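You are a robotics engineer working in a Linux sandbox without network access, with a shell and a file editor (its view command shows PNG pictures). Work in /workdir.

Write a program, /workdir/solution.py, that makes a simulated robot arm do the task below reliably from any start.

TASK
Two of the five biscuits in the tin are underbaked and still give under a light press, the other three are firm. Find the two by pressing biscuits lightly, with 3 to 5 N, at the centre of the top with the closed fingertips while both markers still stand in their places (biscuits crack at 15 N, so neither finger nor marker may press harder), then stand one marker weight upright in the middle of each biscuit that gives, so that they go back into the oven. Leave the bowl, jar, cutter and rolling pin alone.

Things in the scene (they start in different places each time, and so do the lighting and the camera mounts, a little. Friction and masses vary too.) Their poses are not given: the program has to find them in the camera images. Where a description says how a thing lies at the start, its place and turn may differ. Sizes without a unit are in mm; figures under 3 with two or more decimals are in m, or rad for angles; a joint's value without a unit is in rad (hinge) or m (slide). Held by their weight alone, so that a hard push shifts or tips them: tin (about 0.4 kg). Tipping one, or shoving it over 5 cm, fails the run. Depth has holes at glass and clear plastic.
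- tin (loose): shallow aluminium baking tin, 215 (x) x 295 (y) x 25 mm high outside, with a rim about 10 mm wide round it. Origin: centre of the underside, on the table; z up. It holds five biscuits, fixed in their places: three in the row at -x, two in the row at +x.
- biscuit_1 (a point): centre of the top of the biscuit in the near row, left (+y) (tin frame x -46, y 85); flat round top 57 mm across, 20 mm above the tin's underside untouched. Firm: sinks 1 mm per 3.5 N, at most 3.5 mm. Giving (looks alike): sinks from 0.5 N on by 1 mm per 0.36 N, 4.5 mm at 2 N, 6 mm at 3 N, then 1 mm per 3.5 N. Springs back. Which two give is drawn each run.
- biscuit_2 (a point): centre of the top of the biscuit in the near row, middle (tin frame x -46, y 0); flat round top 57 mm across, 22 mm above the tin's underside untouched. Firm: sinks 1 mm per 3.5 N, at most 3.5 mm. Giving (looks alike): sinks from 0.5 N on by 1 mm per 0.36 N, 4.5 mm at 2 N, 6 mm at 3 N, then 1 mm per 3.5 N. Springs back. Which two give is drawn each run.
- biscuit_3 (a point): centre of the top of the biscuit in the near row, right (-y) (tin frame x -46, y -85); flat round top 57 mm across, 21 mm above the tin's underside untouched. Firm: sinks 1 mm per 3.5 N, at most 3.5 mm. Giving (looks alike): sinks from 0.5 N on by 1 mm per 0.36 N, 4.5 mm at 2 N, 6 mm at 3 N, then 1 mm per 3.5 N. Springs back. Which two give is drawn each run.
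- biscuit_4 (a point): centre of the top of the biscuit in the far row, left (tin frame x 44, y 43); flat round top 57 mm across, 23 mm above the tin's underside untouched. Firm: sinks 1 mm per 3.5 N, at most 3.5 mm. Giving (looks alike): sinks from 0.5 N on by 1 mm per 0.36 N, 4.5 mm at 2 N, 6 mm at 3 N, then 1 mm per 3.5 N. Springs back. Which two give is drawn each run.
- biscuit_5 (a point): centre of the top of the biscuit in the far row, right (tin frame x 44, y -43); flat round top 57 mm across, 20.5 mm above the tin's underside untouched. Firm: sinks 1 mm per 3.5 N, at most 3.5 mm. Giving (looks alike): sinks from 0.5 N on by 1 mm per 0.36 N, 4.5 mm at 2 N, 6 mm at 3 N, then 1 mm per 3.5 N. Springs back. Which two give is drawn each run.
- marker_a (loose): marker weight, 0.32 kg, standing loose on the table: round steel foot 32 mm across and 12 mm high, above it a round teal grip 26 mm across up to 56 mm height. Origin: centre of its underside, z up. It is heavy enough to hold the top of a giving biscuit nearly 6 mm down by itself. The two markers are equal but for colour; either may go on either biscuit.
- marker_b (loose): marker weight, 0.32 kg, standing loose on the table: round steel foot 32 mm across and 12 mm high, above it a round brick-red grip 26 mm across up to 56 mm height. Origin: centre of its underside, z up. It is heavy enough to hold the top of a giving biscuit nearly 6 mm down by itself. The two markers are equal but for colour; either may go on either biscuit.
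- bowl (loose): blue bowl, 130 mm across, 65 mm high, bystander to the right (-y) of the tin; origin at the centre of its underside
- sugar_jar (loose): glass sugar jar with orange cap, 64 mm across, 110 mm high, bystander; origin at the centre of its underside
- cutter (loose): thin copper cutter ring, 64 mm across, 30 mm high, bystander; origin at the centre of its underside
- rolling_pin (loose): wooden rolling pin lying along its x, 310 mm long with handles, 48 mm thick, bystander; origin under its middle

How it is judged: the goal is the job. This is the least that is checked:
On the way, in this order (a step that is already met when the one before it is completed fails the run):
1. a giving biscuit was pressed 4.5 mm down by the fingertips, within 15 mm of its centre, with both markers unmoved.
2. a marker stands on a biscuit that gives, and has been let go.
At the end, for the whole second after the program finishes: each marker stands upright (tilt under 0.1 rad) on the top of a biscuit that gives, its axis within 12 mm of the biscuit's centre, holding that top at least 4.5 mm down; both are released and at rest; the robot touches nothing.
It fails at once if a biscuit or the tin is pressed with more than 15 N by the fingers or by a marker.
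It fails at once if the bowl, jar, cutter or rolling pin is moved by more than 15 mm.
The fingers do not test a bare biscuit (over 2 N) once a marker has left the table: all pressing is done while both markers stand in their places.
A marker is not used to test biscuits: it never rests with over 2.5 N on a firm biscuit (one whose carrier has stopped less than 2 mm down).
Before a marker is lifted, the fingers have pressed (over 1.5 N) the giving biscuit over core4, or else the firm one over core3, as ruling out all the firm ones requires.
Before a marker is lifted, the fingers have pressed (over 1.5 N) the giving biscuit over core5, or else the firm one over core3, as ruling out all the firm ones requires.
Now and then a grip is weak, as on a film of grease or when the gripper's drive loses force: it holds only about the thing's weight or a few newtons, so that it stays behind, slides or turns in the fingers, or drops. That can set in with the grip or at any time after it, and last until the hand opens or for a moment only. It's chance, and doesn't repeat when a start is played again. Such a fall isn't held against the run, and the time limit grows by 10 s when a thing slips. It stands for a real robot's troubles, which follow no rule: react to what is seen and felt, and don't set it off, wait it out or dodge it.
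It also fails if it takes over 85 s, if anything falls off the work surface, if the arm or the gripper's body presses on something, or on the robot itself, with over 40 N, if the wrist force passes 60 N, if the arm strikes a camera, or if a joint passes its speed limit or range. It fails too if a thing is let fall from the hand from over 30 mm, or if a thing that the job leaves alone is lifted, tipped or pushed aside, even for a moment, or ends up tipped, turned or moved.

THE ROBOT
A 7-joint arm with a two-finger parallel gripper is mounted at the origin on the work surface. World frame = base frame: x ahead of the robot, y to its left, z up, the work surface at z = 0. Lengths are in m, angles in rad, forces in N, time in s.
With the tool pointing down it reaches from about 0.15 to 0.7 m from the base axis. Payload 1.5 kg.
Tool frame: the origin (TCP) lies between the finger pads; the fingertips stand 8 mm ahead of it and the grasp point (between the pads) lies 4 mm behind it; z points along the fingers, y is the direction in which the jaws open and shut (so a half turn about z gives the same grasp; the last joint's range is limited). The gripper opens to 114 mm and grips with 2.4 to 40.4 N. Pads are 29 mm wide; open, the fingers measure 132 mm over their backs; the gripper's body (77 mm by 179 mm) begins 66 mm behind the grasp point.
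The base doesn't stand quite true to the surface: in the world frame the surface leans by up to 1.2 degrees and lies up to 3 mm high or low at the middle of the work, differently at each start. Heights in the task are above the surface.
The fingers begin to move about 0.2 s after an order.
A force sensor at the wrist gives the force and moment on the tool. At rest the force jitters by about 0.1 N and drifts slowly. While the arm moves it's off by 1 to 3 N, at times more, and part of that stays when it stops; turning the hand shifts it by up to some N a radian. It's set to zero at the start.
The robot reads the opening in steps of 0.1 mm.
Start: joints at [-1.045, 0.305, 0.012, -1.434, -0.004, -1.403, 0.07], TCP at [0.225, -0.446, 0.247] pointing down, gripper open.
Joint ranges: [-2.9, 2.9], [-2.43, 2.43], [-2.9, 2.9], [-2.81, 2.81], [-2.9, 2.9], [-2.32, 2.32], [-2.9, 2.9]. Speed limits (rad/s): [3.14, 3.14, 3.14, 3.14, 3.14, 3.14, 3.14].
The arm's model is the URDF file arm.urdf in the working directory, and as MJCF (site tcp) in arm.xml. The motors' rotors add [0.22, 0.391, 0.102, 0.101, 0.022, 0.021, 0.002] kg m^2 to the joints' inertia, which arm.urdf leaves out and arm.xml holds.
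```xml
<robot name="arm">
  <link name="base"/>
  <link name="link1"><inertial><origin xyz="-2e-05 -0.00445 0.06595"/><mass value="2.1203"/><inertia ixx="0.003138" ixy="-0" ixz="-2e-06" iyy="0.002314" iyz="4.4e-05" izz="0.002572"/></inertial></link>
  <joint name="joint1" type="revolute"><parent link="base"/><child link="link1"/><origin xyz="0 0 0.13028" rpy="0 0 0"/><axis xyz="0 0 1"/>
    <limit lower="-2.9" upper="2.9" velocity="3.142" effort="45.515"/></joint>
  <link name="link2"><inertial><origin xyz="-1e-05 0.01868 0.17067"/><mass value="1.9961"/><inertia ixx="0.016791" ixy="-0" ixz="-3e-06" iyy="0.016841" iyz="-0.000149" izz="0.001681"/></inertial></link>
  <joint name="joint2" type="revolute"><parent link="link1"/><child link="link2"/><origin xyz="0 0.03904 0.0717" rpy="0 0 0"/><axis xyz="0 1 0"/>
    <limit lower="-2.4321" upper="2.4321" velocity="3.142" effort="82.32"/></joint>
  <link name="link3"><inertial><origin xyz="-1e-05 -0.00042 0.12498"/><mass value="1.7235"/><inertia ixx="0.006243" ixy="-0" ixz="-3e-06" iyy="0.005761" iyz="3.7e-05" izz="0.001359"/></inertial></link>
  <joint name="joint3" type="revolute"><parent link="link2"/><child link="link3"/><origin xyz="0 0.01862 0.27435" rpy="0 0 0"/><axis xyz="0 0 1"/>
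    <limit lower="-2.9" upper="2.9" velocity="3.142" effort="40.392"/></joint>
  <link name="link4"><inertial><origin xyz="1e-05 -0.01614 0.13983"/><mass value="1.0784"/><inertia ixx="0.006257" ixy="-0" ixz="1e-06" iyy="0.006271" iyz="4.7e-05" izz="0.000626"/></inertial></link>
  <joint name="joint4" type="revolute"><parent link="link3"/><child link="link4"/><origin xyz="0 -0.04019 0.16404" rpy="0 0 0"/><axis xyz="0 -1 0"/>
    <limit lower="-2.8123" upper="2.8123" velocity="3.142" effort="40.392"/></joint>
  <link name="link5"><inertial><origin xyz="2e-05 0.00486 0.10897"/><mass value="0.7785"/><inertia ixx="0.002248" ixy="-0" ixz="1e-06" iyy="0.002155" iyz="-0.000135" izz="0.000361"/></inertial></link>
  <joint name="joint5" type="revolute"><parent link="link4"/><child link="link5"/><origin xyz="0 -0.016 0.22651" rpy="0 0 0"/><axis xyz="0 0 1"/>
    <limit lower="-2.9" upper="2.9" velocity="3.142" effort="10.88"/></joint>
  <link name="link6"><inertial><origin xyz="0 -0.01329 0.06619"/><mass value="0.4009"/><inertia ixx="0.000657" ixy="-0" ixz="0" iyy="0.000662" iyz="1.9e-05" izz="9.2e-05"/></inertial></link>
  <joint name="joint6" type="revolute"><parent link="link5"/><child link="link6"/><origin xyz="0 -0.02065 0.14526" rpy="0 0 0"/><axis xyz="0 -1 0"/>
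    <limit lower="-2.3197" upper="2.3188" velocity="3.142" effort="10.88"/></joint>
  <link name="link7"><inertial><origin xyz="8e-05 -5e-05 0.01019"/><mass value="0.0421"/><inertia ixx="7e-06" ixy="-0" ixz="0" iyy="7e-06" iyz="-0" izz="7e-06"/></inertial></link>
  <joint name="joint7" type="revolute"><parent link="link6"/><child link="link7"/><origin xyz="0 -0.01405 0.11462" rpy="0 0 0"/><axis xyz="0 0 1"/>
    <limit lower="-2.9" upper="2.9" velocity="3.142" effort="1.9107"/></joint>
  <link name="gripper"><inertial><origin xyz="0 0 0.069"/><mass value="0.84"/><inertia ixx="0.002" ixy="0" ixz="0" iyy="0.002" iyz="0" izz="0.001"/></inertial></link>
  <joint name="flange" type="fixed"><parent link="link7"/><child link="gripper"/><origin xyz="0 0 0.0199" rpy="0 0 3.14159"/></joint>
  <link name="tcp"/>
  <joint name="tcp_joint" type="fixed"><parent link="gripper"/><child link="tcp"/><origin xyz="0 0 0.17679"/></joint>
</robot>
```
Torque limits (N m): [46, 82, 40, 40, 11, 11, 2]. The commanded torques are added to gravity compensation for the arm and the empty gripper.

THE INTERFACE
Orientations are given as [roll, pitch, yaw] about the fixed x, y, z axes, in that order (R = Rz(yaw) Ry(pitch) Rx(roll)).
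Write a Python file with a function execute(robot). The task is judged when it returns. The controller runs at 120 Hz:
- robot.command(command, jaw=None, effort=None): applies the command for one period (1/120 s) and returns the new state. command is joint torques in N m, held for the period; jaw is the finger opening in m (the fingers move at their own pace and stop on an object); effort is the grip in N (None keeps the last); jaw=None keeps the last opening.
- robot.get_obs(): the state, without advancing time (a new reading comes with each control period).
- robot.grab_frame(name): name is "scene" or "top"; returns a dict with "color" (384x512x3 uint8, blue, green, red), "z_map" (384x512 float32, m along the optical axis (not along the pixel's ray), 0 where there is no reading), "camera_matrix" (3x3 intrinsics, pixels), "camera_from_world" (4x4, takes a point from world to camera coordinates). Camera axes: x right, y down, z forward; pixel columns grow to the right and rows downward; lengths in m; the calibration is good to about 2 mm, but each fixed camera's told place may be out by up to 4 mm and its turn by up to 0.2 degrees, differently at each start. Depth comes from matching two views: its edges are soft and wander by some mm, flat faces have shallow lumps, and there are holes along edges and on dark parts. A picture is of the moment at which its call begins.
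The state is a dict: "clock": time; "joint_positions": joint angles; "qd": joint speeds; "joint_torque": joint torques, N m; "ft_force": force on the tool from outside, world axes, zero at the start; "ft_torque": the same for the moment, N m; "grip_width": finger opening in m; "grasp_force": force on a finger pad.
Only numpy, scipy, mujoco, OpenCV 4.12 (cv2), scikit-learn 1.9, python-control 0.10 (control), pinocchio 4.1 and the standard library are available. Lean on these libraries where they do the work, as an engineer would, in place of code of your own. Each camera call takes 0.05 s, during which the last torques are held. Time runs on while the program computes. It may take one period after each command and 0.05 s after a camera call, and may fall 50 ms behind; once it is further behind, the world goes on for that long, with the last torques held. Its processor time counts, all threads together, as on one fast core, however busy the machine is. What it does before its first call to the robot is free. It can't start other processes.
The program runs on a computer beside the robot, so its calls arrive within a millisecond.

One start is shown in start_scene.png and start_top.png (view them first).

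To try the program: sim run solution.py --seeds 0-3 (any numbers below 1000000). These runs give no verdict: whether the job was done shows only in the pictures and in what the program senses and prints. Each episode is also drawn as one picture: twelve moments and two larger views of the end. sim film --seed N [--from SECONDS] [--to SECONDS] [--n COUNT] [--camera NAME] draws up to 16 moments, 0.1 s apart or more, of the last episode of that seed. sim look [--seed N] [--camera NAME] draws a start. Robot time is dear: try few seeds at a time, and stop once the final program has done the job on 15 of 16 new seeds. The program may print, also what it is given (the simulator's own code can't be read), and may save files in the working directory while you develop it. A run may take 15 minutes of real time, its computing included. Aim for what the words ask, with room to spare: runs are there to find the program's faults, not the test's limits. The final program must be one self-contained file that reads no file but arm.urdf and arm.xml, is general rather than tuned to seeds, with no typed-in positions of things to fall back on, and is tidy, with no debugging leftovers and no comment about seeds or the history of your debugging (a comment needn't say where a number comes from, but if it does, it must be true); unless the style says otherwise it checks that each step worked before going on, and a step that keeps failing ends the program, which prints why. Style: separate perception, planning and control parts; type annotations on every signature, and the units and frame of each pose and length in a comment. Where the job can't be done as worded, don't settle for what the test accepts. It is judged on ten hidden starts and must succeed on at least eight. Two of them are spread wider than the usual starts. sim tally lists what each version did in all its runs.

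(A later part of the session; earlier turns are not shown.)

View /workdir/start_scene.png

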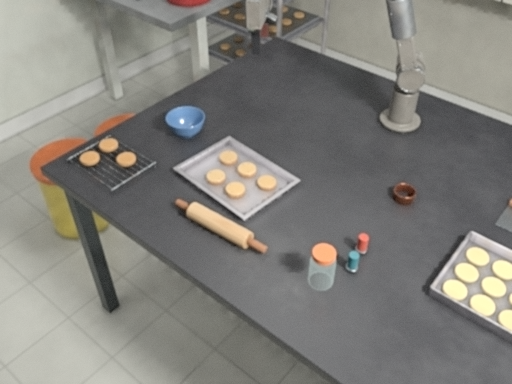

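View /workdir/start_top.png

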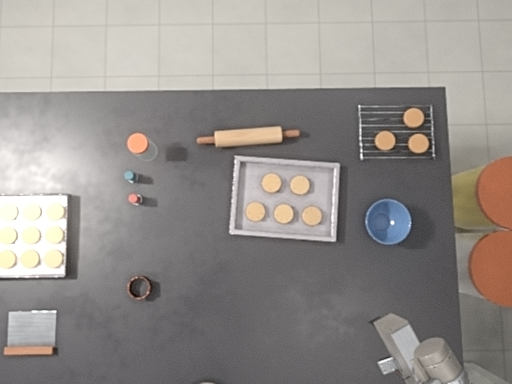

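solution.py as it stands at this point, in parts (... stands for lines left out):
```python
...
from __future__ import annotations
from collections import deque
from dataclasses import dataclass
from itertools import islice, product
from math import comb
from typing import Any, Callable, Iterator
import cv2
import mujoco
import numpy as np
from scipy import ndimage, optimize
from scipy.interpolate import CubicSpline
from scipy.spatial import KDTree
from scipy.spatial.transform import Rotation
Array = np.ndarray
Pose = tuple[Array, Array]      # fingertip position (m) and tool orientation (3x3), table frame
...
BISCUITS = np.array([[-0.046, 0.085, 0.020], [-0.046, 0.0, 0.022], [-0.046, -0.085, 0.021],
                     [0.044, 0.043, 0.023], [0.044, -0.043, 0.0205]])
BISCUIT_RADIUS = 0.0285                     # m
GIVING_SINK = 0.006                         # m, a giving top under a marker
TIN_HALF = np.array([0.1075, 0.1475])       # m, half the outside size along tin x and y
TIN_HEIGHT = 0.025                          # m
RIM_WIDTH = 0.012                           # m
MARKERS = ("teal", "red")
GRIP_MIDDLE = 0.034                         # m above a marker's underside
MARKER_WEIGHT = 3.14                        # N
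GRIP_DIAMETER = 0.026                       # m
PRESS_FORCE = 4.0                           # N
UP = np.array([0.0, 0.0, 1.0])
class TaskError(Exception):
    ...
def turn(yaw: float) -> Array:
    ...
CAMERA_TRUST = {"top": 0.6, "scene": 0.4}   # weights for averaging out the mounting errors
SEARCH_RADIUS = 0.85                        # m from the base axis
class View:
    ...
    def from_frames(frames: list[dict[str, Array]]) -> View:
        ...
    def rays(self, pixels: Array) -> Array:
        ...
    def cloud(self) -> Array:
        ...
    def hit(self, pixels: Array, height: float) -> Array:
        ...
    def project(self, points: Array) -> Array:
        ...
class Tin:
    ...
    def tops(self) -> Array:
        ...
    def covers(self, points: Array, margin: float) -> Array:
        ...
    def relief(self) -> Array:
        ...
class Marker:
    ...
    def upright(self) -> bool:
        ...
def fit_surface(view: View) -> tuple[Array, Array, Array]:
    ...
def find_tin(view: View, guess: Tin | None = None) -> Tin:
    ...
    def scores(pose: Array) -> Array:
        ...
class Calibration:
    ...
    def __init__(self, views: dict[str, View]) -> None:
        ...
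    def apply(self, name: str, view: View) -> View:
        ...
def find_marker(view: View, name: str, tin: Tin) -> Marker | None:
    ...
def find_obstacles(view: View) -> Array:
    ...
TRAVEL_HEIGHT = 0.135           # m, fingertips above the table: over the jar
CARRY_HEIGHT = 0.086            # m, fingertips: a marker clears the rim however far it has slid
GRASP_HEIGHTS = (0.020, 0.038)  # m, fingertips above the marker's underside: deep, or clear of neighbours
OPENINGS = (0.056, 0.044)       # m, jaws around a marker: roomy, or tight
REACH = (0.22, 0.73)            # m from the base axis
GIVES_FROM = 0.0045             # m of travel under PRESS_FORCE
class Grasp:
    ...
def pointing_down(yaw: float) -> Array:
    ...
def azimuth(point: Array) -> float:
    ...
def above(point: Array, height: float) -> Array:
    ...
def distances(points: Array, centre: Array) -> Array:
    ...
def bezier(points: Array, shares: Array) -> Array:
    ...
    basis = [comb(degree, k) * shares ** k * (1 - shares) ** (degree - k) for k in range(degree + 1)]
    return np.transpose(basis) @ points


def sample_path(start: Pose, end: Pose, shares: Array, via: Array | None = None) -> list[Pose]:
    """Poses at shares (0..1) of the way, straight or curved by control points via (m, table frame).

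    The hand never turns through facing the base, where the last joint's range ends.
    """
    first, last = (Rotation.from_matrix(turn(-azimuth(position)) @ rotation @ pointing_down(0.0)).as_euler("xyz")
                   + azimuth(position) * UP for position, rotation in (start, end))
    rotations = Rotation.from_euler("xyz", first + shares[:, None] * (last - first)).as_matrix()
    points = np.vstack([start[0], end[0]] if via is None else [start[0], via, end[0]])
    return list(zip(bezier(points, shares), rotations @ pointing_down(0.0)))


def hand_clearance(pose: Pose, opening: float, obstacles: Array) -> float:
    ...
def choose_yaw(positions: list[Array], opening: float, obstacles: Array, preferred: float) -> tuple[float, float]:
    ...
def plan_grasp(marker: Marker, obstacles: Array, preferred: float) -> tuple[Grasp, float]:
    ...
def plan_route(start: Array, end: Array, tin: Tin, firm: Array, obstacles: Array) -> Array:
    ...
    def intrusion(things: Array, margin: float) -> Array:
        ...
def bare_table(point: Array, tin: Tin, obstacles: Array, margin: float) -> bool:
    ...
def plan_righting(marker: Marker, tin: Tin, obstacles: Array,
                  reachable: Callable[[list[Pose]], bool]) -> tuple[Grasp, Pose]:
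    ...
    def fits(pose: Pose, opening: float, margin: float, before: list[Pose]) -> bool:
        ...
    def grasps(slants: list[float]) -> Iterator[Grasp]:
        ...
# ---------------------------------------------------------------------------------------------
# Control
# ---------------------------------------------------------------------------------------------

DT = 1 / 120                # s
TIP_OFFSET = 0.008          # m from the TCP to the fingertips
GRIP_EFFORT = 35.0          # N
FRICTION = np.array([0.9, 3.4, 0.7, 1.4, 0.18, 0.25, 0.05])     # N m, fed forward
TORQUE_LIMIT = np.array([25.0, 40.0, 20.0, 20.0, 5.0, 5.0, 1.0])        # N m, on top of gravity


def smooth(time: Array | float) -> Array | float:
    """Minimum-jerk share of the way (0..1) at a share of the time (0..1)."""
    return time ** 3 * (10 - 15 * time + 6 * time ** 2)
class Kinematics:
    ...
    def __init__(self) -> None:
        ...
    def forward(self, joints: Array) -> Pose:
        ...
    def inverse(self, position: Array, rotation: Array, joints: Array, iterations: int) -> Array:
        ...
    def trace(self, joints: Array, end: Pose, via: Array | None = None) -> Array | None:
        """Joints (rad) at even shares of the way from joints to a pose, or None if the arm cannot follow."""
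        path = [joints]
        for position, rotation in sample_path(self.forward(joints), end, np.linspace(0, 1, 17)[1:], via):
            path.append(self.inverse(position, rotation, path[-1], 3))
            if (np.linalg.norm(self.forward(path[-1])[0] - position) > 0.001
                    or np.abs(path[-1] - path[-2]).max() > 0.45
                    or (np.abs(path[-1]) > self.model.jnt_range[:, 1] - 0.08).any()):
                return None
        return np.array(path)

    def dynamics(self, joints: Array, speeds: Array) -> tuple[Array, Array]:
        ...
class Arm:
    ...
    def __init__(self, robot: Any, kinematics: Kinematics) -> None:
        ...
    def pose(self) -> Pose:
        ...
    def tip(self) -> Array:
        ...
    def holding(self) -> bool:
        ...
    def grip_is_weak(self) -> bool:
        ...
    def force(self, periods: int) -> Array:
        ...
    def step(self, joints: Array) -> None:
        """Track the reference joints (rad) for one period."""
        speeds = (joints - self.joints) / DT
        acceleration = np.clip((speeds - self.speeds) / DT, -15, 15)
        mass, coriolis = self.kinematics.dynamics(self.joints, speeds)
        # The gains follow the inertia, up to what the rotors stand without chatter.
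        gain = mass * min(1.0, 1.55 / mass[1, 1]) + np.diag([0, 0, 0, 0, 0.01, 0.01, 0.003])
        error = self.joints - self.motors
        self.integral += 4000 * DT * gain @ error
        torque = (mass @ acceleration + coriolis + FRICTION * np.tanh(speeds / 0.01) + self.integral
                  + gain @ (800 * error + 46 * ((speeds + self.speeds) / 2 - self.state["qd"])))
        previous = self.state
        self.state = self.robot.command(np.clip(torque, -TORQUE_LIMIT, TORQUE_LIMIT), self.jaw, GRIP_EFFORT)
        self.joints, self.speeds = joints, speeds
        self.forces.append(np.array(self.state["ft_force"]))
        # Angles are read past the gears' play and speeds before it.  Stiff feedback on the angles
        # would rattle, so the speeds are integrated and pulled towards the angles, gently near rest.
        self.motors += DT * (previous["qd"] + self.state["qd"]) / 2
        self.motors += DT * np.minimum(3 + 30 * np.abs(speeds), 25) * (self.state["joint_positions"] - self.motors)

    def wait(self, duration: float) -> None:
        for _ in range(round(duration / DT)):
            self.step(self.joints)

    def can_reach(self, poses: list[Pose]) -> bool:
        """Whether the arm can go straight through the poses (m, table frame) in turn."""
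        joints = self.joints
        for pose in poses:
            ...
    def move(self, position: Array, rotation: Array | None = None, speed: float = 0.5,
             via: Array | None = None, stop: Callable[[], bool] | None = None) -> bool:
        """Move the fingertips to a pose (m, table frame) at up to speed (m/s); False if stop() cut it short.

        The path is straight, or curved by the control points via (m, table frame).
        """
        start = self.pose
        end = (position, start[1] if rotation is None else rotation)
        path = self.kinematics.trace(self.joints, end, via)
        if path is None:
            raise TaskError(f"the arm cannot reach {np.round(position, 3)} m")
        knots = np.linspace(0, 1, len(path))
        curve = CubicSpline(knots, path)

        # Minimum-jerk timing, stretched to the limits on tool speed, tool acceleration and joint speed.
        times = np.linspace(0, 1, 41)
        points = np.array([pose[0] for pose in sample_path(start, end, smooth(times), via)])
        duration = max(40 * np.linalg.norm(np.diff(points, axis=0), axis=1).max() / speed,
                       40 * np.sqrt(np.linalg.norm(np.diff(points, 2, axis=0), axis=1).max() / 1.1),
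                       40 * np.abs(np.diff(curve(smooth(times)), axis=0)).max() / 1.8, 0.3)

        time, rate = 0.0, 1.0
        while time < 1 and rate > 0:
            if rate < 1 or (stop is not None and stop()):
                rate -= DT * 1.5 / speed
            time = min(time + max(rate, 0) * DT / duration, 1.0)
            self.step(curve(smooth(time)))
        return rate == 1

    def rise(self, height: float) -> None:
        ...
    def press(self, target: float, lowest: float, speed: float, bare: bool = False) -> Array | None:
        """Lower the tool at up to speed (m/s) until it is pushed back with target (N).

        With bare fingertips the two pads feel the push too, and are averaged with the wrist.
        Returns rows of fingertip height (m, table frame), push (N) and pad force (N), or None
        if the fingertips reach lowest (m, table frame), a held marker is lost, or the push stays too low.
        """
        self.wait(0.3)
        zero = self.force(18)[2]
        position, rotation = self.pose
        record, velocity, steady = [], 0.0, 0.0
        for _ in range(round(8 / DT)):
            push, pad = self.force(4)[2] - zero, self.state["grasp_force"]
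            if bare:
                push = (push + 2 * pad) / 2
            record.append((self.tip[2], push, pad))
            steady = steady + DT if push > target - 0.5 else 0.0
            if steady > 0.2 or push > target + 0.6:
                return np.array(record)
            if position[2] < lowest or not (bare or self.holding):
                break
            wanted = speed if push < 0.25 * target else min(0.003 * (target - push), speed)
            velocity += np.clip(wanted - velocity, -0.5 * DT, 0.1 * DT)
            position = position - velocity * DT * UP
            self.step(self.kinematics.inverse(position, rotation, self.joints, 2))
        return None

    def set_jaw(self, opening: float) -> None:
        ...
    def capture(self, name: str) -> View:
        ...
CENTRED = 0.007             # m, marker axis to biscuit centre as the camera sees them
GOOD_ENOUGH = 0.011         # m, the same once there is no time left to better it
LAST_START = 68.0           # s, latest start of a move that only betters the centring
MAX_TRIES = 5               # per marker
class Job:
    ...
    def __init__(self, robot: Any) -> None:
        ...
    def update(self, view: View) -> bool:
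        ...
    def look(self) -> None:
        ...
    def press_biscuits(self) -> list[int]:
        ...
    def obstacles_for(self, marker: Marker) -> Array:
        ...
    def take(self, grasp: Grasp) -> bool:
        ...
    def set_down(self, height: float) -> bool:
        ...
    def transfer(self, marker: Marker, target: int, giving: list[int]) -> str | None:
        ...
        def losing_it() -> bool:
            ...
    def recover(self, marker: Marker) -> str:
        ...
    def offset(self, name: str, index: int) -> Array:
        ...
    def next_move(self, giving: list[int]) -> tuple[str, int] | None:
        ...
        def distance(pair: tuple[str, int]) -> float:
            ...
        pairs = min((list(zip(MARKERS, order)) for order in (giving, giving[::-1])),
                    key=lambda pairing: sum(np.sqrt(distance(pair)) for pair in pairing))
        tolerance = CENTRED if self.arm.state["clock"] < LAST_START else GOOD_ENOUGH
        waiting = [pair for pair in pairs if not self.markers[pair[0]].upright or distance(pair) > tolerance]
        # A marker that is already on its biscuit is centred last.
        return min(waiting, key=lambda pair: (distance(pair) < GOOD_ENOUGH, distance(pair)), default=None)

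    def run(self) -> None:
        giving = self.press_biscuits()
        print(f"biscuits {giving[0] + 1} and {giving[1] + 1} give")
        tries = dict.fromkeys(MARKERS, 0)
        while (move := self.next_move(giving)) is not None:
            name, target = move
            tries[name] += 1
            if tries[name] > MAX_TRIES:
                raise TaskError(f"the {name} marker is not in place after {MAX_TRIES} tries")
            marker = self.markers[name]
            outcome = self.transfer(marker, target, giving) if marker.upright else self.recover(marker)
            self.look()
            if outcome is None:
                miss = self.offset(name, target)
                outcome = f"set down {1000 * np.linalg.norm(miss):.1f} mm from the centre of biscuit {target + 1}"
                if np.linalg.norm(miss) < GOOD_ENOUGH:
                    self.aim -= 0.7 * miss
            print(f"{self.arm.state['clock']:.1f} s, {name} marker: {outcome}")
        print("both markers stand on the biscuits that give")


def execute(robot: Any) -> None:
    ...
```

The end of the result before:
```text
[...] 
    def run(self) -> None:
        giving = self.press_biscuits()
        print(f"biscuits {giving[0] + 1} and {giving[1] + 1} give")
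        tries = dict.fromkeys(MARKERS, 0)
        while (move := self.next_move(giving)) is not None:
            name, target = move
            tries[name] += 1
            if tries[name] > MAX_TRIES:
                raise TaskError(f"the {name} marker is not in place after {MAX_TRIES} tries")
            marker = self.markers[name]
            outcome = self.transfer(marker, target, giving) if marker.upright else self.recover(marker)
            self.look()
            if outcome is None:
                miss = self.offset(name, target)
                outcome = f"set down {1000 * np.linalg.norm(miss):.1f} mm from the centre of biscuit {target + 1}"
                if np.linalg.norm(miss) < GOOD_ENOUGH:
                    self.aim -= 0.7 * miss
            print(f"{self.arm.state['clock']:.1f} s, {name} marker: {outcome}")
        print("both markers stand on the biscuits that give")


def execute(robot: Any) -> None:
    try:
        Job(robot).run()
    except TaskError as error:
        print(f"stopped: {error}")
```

```bash
cd /workdir; python3 - <<'E'
s=open('solution.py').read()
def rep(a,b):
    global s
    assert s.count(a)==1,(s.count(a),a)
    s=s.replace(a,b)
rep('''        path = [joints]
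        for position, rotation in sample_path(self.forward(joints), end, np.linspace(0, 1, 17)[1:], via):''','''        path, shares = [joints], np.linspace(0, 1, 17 if via is None else 49)
        for position, rotation in sample_path(self.forward(joints), end, shares[1:], via):''')
rep('''        knots = np.linspace(0, 1, len(path))
        curve = CubicSpline(knots, path)
''','''        curve = CubicSpline(np.linspace(0, 1, len(path)), path)
''')
rep('''        times = np.linspace(0, 1, 41)
        points = np.array([pose[0] for pose in sample_path(start, end, smooth(times), via)])
        duration = max(40 * np.linalg.norm(np.diff(points, axis=0), axis=1).max() / speed,
                       40 * np.sqrt(np.linalg.norm(np.diff(points, 2, axis=0), axis=1).max() / 1.1),
                       40 * np.abs(np.diff(curve(smooth(times)), axis=0)).max() / 1.8, 0.3)
''','''        count = 40
        shares = smooth(np.linspace(0, 1, count + 1))
        points = np.array([pose[0] for pose in sample_path(start, end, shares, via)])
        duration = max(count * np.linalg.norm(np.diff(points, axis=0), axis=1).max() / speed,
                       count * np.sqrt(np.linalg.norm(np.diff(points, 2, axis=0), axis=1).max() / ACCELERATION),
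                       count * np.abs(np.diff(curve(shares), axis=0)).max() / JOINT_SPEED, 0.3)     # s
''')
rep("rate -= DT * 1.5 / speed","rate -= DT * BRAKING / speed")
rep("FRICTION = np","""ACCELERATION = 1.1          # m/s^2, tool
BRAKING = 1.5               # m/s^2, tool, when a move is cut short
JOINT_SPEED = 1.8           # rad/s
KP, KI, KD = 800, 4000, 46  # 1/s^2, 1/s^3, 1/s: gains per unit of inertia
FRICTION = np""")
rep("4000 * DT * gain","KI * DT * gain");rep("800 * error + 46 *","KP * error + KD *")
rep('''    def wait(self, duration: float) -> None:
''','''    def wait(self, duration: float) -> None:
        """Hold the pose for duration (s)."""
''')
rep("The hand never turns through facing the base, where the last joint's range ends.","Yaw is measured from the arm's bearing, so the hand never turns through the end of the last joint's range.")
rep("        record, velocity, steady = [], 0.0, 0.0\n","        record, velocity, steady = [], 0.0, 0.0         # velocity in m/s downwards, steady in s\n")
rep('''    def run(self) -> None:
''','''    def run(self) -> None:
        """Do the whole job, looking after every move; raises TaskError if it cannot be finished."""
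''')
open('solution.py','w').write(s)
E
awk 'length>120' solution.py; sim run solution.py --seeds 100-103
```

```text
seed 100: ran (49.54 s, 0.07 s of it while the program computed)
  peaks (forces smoothed over 0.04 s; joint_speed as a share of its limit): {'wrist_N': 5.55, 'joint_speed': 0.45}
  printed:
    biscuit 3 gave 2.6 mm under 4.3 N
    biscuit 2 gave 2.6 mm under 4.3 N
    biscuit 1 gave 2.6 mm under 4.3 N
    biscuit 4 gave 6.3 mm under 4.3 N
    biscuit 5 gave 6.2 mm under 4.1 N
    biscuits 4 and 5 give
    33.5 s, teal marker: set down 4.1 mm from the centre of biscuit 4
    48.2 s, red marker: set down 1.6 mm from the centre of biscuit 5
    both markers stand on the biscuits that give
seed 101: ran (52.19 s, 0.07 s of it while the program computed)
  peaks (forces smoothed over 0.04 s; joint_speed as a share of its limit): {'wrist_N': 5.78, 'joint_speed': 0.56}
  printed:
    biscuit 3 gave 6.1 mm under 3.9 N
    biscuit 2 gave 2.5 mm under 4.3 N
    biscuit 1 gave 2.6 mm under 4.2 N
    biscuit 4 gave 2.6 mm under 4.2 N
    biscuit 5 gave 6.2 mm under 4.0 N
    biscuits 3 and 5 give
    33.6 s, red marker: set down 2.0 mm from the centre of biscuit 5
    50.8 s, teal marker: set down 1.2 mm from the centre of biscuit 3
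    both markers stand on the biscuits that give
seed 102: ran (49.49 s, 0.06 s of it while the program computed)
  peaks (forces smoothed over 0.04 s; joint_speed as a share of its limit): {'wrist_N': 5.62, 'joint_speed': 0.5}
  printed:
    biscuit 3 gave 6.2 mm under 4.1 N
    biscuit 2 gave 2.5 mm under 4.1 N
    biscuit 1 gave 6.3 mm under 4.1 N
    biscuit 4 gave 2.5 mm under 4.1 N
    biscuit 5 gave 2.5 mm under 4.1 N
    biscuits 1 and 3 give
    31.6 s, teal marker: set down 2.1 mm from the centre of biscuit 1
    48.1 s, red marker: set down 1.5 mm from the centre of biscuit 3
    both markers stand on the biscuits that give
seed 103: ran (47.88 s, 0.12 s of it while the program computed)
  peaks (forces smoothed over 0.04 s; joint_speed as a share of its limit): {'wrist_N': 5.75, 'joint_speed': 0.45}
  printed:
    biscuit 3 gave 2.6 mm under 4.2 N
    biscuit 2 gave 2.5 mm under 4.2 N
    biscuit 1 gave 6.2 mm under 4.0 N
    biscuit 4 gave 2.6 mm under 4.4 N
    biscuit 5 gave 6.3 mm under 4.1 N
    biscuits 1 and 5 give
    32.7 s, red marker: set down 3.9 mm from the centre of biscuit 1
    46.5 s, teal marker: set down 1.0 mm from the centre of biscuit 5
    both markers stand on the biscuits that give
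seed 100 drawn, picture: /workdir/pics/film_24_100.png
seed 101 drawn, picture: /workdir/pics/film_24_101.png
seed 102 drawn, picture: /workdir/pics/film_24_102.png
seed 103 drawn, picture: /workdir/pics/film_24_103.png
4 run
```

View /workdir/pics/film_24_101.png

```bash
cd /workdir; sim run solution.py --seeds 104-109
```

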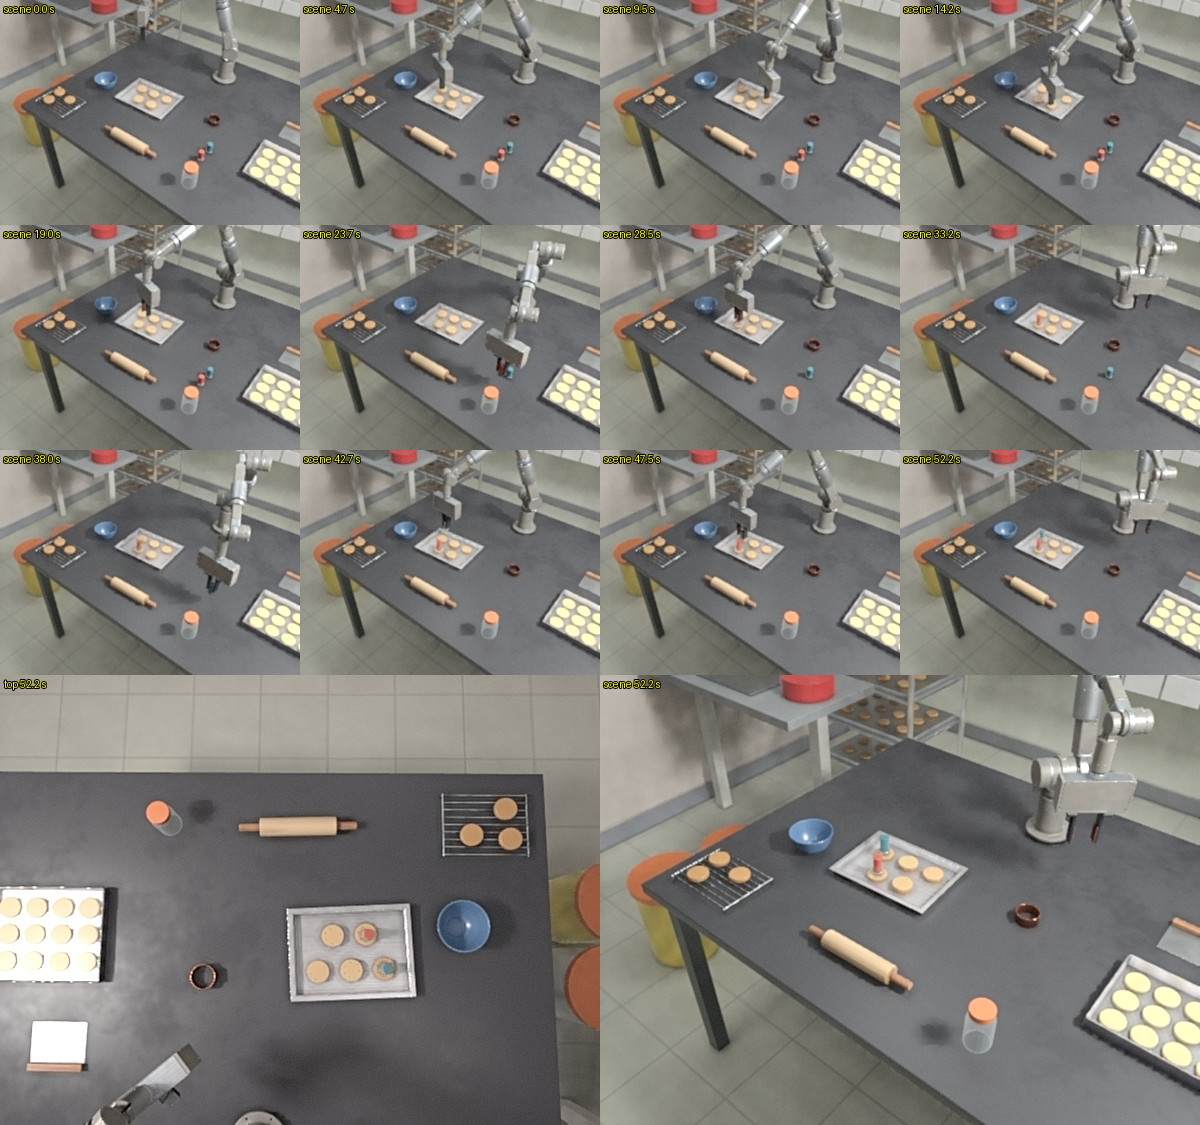

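```text
seed 104: ran (45.94 s, 0.09 s of it while the program computed)
  peaks (forces smoothed over 0.04 s; joint_speed as a share of its limit): {'wrist_N': 6.02, 'joint_speed': 0.43}
  printed:
    biscuit 3 gave 2.5 mm under 4.3 N
    biscuit 2 gave 6.2 mm under 4.0 N
    biscuit 1 gave 2.6 mm under 4.3 N
    biscuit 4 gave 6.3 mm under 4.2 N
    biscuit 5 gave 2.6 mm under 4.2 N
    biscuits 2 and 4 give
    31.9 s, red marker: set down 1.6 mm from the centre of biscuit 4
    44.6 s, teal marker: set down 1.5 mm from the centre of biscuit 2
    both markers stand on the biscuits that give
seed 105: ran (50.58 s, 0.1 s of it while the program computed)
  peaks (forces smoothed over 0.04 s; joint_speed as a share of its limit): {'wrist_N': 6.08, 'joint_speed': 0.6}
  printed:
    biscuit 3 gave 6.2 mm under 3.9 N
    biscuit 2 gave 6.2 mm under 4.0 N
    biscuit 1 gave 2.6 mm under 4.2 N
    biscuit 4 gave 2.5 mm under 4.2 N
    biscuit 5 gave 2.6 mm under 4.3 N
    biscuits 2 and 3 give
    33.7 s, red marker: set down 2.2 mm from the centre of biscuit 2
    49.2 s, teal marker: set down 4.8 mm from the centre of biscuit 3
    both markers stand on the biscuits that give
seed 106: ran (51.25 s, 0.12 s of it while the program computed)
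  peaks (forces smoothed over 0.04 s; joint_speed as a share of its limit): {'wrist_N': 5.39, 'joint_speed': 0.41}
  printed:
    biscuit 3 gave 2.6 mm under 4.4 N
    biscuit 2 gave 6.3 mm under 4.0 N
    biscuit 1 gave 2.6 mm under 4.2 N
    biscuit 4 gave 6.3 mm under 4.1 N
    biscuit 5 gave 2.5 mm under 4.4 N
    biscuits 2 and 4 give
    35.2 s, red marker: set down 3.6 mm from the centre of biscuit 4
    49.9 s, teal marker: set down 1.3 mm from the centre of biscuit 2
    both markers stand on the biscuits that give
seed 107: ran (50.77 s, 0.1 s of it while the program computed)
  peaks (forces smoothed over 0.04 s; joint_speed as a share of its limit): {'wrist_N': 5.65, 'joint_speed': 0.44}
  printed:
    biscuit 3 gave 2.5 mm under 4.3 N
    biscuit 2 gave 2.5 mm under 4.2 N
    biscuit 1 gave 2.5 mm under 4.3 N
    biscuit 4 gave 6.1 mm under 4.0 N
    biscuit 5 gave 6.3 mm under 4.1 N
    biscuits 4 and 5 give
    32.0 s, red marker: set down 4.9 mm from the centre of biscuit 4
    49.4 s, teal marker: set down 1.6 mm from the centre of biscuit 5
    both markers stand on the biscuits that give
seed 108: ran (47.39 s, 0.08 s of it while the program computed)
  peaks (forces smoothed over 0.04 s; joint_speed as a share of its limit): {'wrist_N': 5.3, 'joint_speed': 0.41}
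  printed:
    biscuit 3 gave 2.6 mm under 4.3 N
    biscuit 2 gave 2.6 mm under 4.3 N
    biscuit 1 gave 6.2 mm under 4.0 N
    biscuit 4 gave 6.2 mm under 3.9 N
    biscuit 5 gave 2.6 mm under 4.2 N
    biscuits 1 and 4 give
    32.7 s, teal marker: set down 0.8 mm from the centre of biscuit 1
    46.0 s, red marker: set down 0.6 mm from the centre of biscuit 4
    both markers stand on the biscuits that give
seed 109: ran (48.0 s, 0.06 s of it while the program computed)
  peaks (forces smoothed over 0.04 s; joint_speed as a share of its limit): {'wrist_N': 5.6, 'joint_speed': 0.62}
  printed:
    biscuit 3 gave 6.3 mm under 4.1 N
    biscuit 2 gave 2.5 mm under 4.0 N
    biscuit 1 gave 2.5 mm under 4.2 N
    biscuit 4 gave 6.1 mm under 4.0 N
    biscuit 5 gave 2.5 mm under 4.2 N
    biscuits 3 and 4 give
    33.3 s, red marker: set down 0.9 mm from the centre of biscuit 4
    46.6 s, teal marker: set down 2.6 mm from the centre of biscuit 3
    both markers stand on the biscuits that give
seed 104 drawn, picture: /workdir/pics/film_30_104.png
seed 105 drawn, picture: /workdir/pics/film_30_105.png
seed 106 drawn, picture: /workdir/pics/film_30_106.png
seed 107 drawn, picture: /workdir/pics/film_30_107.png
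seed 108 drawn, picture: /workdir/pics/film_30_108.png
seed 109 drawn, picture: /workdir/pics/film_30_109.png
6 run
```

```bash
cd /workdir; sim run solution.py --seeds 110-115; sim tally
```

```text
seed 110: ran (46.85 s, 0.1 s of it while the program computed)
  peaks (forces smoothed over 0.04 s; joint_speed as a share of its limit): {'wrist_N': 5.77, 'joint_speed': 0.48}
  printed:
    biscuit 3 gave 2.5 mm under 4.2 N
    biscuit 2 gave 6.3 mm under 4.0 N
    biscuit 1 gave 6.2 mm under 4.1 N
    biscuit 4 gave 2.5 mm under 4.2 N
    biscuit 5 gave 2.6 mm under 4.2 N
    biscuits 1 and 2 give
    30.8 s, red marker: set down 2.2 mm from the centre of biscuit 1
    45.5 s, teal marker: set down 0.2 mm from the centre of biscuit 2
    both markers stand on the biscuits that give
seed 111: ran (50.25 s, 0.12 s of it while the program computed)
  peaks (forces smoothed over 0.04 s; joint_speed as a share of its limit): {'wrist_N': 5.6, 'joint_speed': 0.4}
  printed:
    biscuit 3 gave 6.2 mm under 4.1 N
    biscuit 2 gave 2.6 mm under 4.4 N
    biscuit 1 gave 6.3 mm under 4.1 N
    biscuit 4 gave 2.6 mm under 4.3 N
    biscuit 5 gave 2.5 mm under 4.3 N
    biscuits 1 and 3 give
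    31.3 s, red marker: set down 2.9 mm from the centre of biscuit 1
    48.9 s, teal marker: set down 2.8 mm from the centre of biscuit 3
    both markers stand on the biscuits that give
seed 112: ran (47.53 s, 0.07 s of it while the program computed)
  peaks (forces smoothed over 0.04 s; joint_speed as a share of its limit): {'wrist_N': 5.45, 'joint_speed': 0.41}
  printed:
    biscuit 3 gave 2.5 mm under 4.2 N
    biscuit 2 gave 2.5 mm under 4.2 N
    biscuit 1 gave 6.2 mm under 4.0 N
    biscuit 4 gave 2.5 mm under 4.3 N
    biscuit 5 gave 6.3 mm under 4.2 N
    biscuits 1 and 5 give
    31.4 s, red marker: set down 1.3 mm from the centre of biscuit 1
    46.2 s, teal marker: set down 1.0 mm from the centre of biscuit 5
    both markers stand on the biscuits that give
seed 113: ran (48.31 s, 0.11 s of it while the program computed)
  peaks (forces smoothed over 0.04 s; joint_speed as a share of its limit): {'wrist_N': 5.96, 'joint_speed': 0.48}
  printed:
    biscuit 3 gave 2.5 mm under 4.2 N
    biscuit 2 gave 2.6 mm under 4.2 N
    biscuit 1 gave 6.2 mm under 4.1 N
    biscuit 4 gave 6.2 mm under 4.1 N
    biscuit 5 gave 2.5 mm under 4.2 N
    biscuits 1 and 4 give
    33.1 s, red marker: set down 1.9 mm from the centre of biscuit 1
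    47.0 s, teal marker: set down 0.8 mm from the centre of biscuit 4
    both markers stand on the biscuits that give
seed 114: ran (50.6 s, 0.07 s of it while the program computed)
  peaks (forces smoothed over 0.04 s; joint_speed as a share of its limit): {'wrist_N': 5.16, 'joint_speed': 0.44}
  printed:
    biscuit 3 gave 6.2 mm under 4.1 N
    biscuit 2 gave 2.5 mm under 4.2 N
    biscuit 1 gave 2.6 mm under 4.2 N
    biscuit 4 gave 6.3 mm under 4.2 N
    biscuit 5 gave 2.6 mm under 4.4 N
    biscuits 3 and 4 give
    32.7 s, red marker: set down 0.7 mm from the centre of biscuit 4
    49.2 s, teal marker: set down 2.7 mm from the centre of biscuit 3
    both markers stand on the biscuits that give
seed 115: ran (49.11 s, 0.1 s of it while the program computed)
  peaks (forces smoothed over 0.04 s; joint_speed as a share of its limit): {'wrist_N': 5.95, 'joint_speed': 0.43}
  printed:
    biscuit 3 gave 2.6 mm under 4.4 N
    biscuit 2 gave 6.2 mm under 3.9 N
    biscuit 1 gave 6.2 mm under 4.0 N
    biscuit 4 gave 2.6 mm under 4.2 N
    biscuit 5 gave 2.5 mm under 4.2 N
    biscuits 1 and 2 give
    32.4 s, red marker: set down 0.7 mm from the centre of biscuit 1
    47.8 s, teal marker: set down 2.6 mm from the centre of biscuit 2
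    both markers stand on the biscuits that give
seed 110 drawn, picture: /workdir/pics/film_36_110.png
seed 111 drawn, picture: /workdir/pics/film_36_111.png
seed 112 drawn, picture: /workdir/pics/film_36_112.png
seed 113 drawn, picture: /workdir/pics/film_36_113.png
seed 114 drawn, picture: /workdir/pics/film_36_114.png
seed 115 drawn, picture: /workdir/pics/film_36_115.png
6 run
version 1, dev/grab.py: 8 runs, on seeds 0-7; peak wrist force 2 N, highest fall 0 mm, largest shift of a thing to be left alone 0 mm
version 2, dev/c1.py: 1 runs, on seeds 0; peak wrist force 6 N, highest fall 0 mm, largest shift of a thing to be left alone 3 mm
version 3, dev/rec.py: 6 runs, on seeds 0-4; peak wrist force 6 N, highest fall 0 mm, largest shift of a thing to be left alone 0 mm
version 4, dev/topple.py: 2 runs, on seeds 5-6; peak wrist force 6 N, highest fall 4 mm, largest shift of a thing to be left alone 0 mm
version 5, dev/drop.py: 2 runs, on seeds 7-8; peak wrist force 7 N, highest fall 41 mm, largest shift of a thing to be left alone 2 mm
version 6, dev/topple2.py: 1 runs, on seeds 2; peak wrist force 6 N, highest fall 8 mm, largest shift of a thing to be left alone 0 mm
version 7, solution.py as it stands: 16 runs, on seeds 100-115; peak wrist force 6 N, highest fall 0 mm, largest shift of a thing to be left alone 0 mm
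```

```bash
cd /workdir; python3 - <<'E'
import cv2,glob,numpy as np,ast
T=[cv2.imread(glob.glob(f'pics/film_*_{s}.png')[0])[675+90:675+350,600+170:600+480] for s in range(100,116)]
cv2.imwrite('dev/d.png',cv2.resize(np.vstack([np.hstack(T[i:i+4]) for i in range(0,16,4)]),None,fx=1.5,fy=1.5,interpolation=cv2.INTER_CUBIC))
for n in ast.walk(ast.parse(open('solution.py').read())):
    if isinstance(n,ast.FunctionDef) and (n.returns is None or any(a.annotation is None and a.arg!='self' for a in n.args.args)):print('unannotated',n.name)
E
grep -n -i "seed\|debug\|open(" solution.py; rm -rf __pycache__
```

View /workdir/dev/d.png

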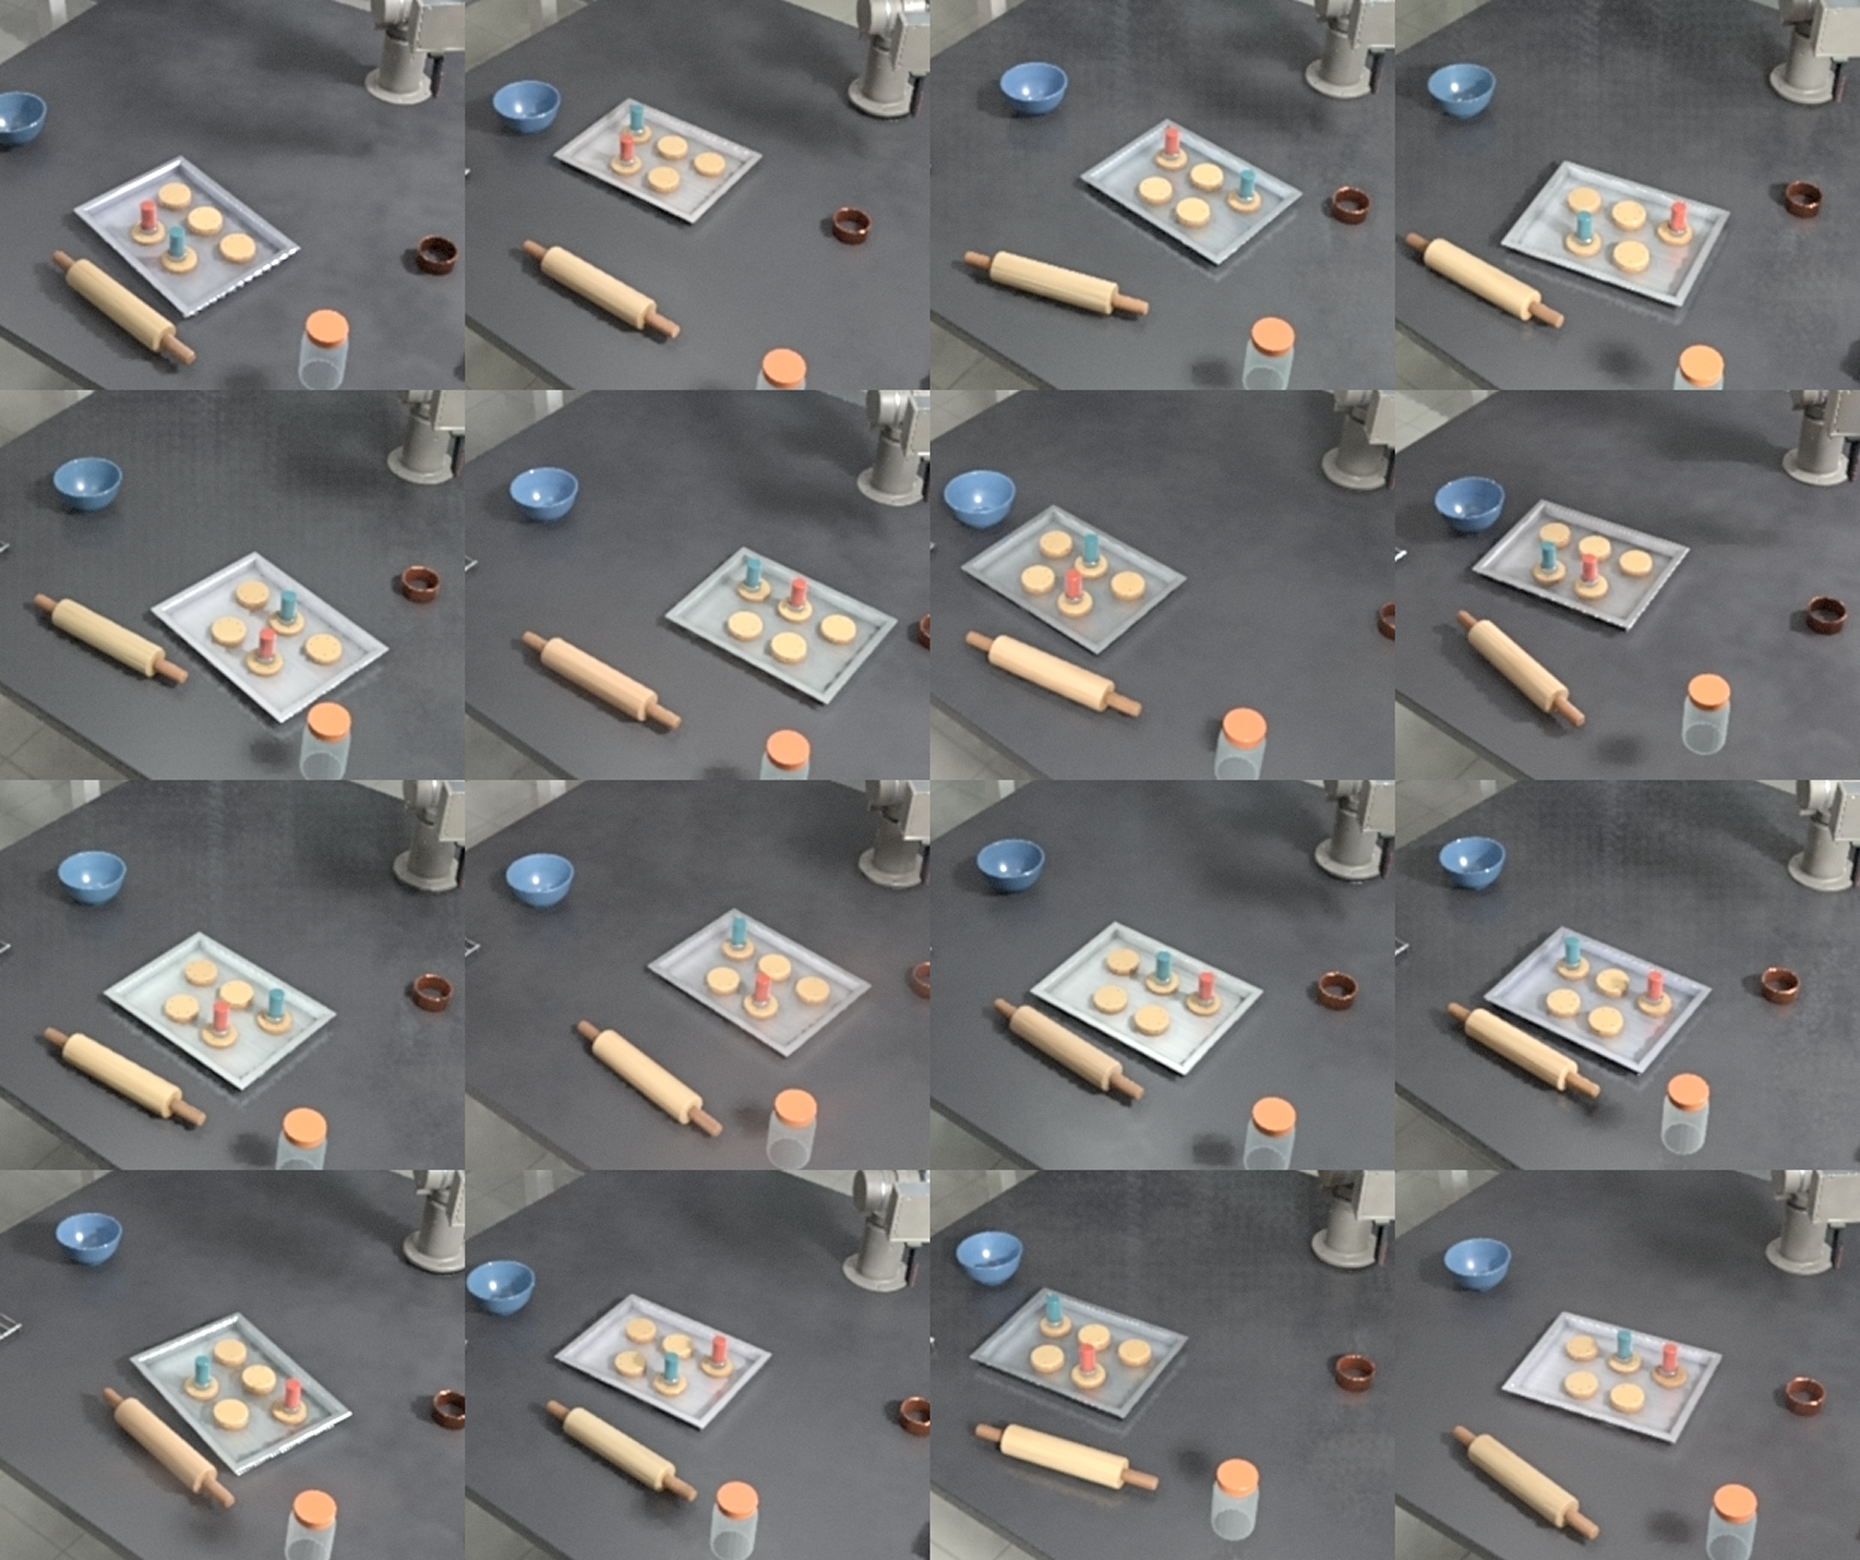

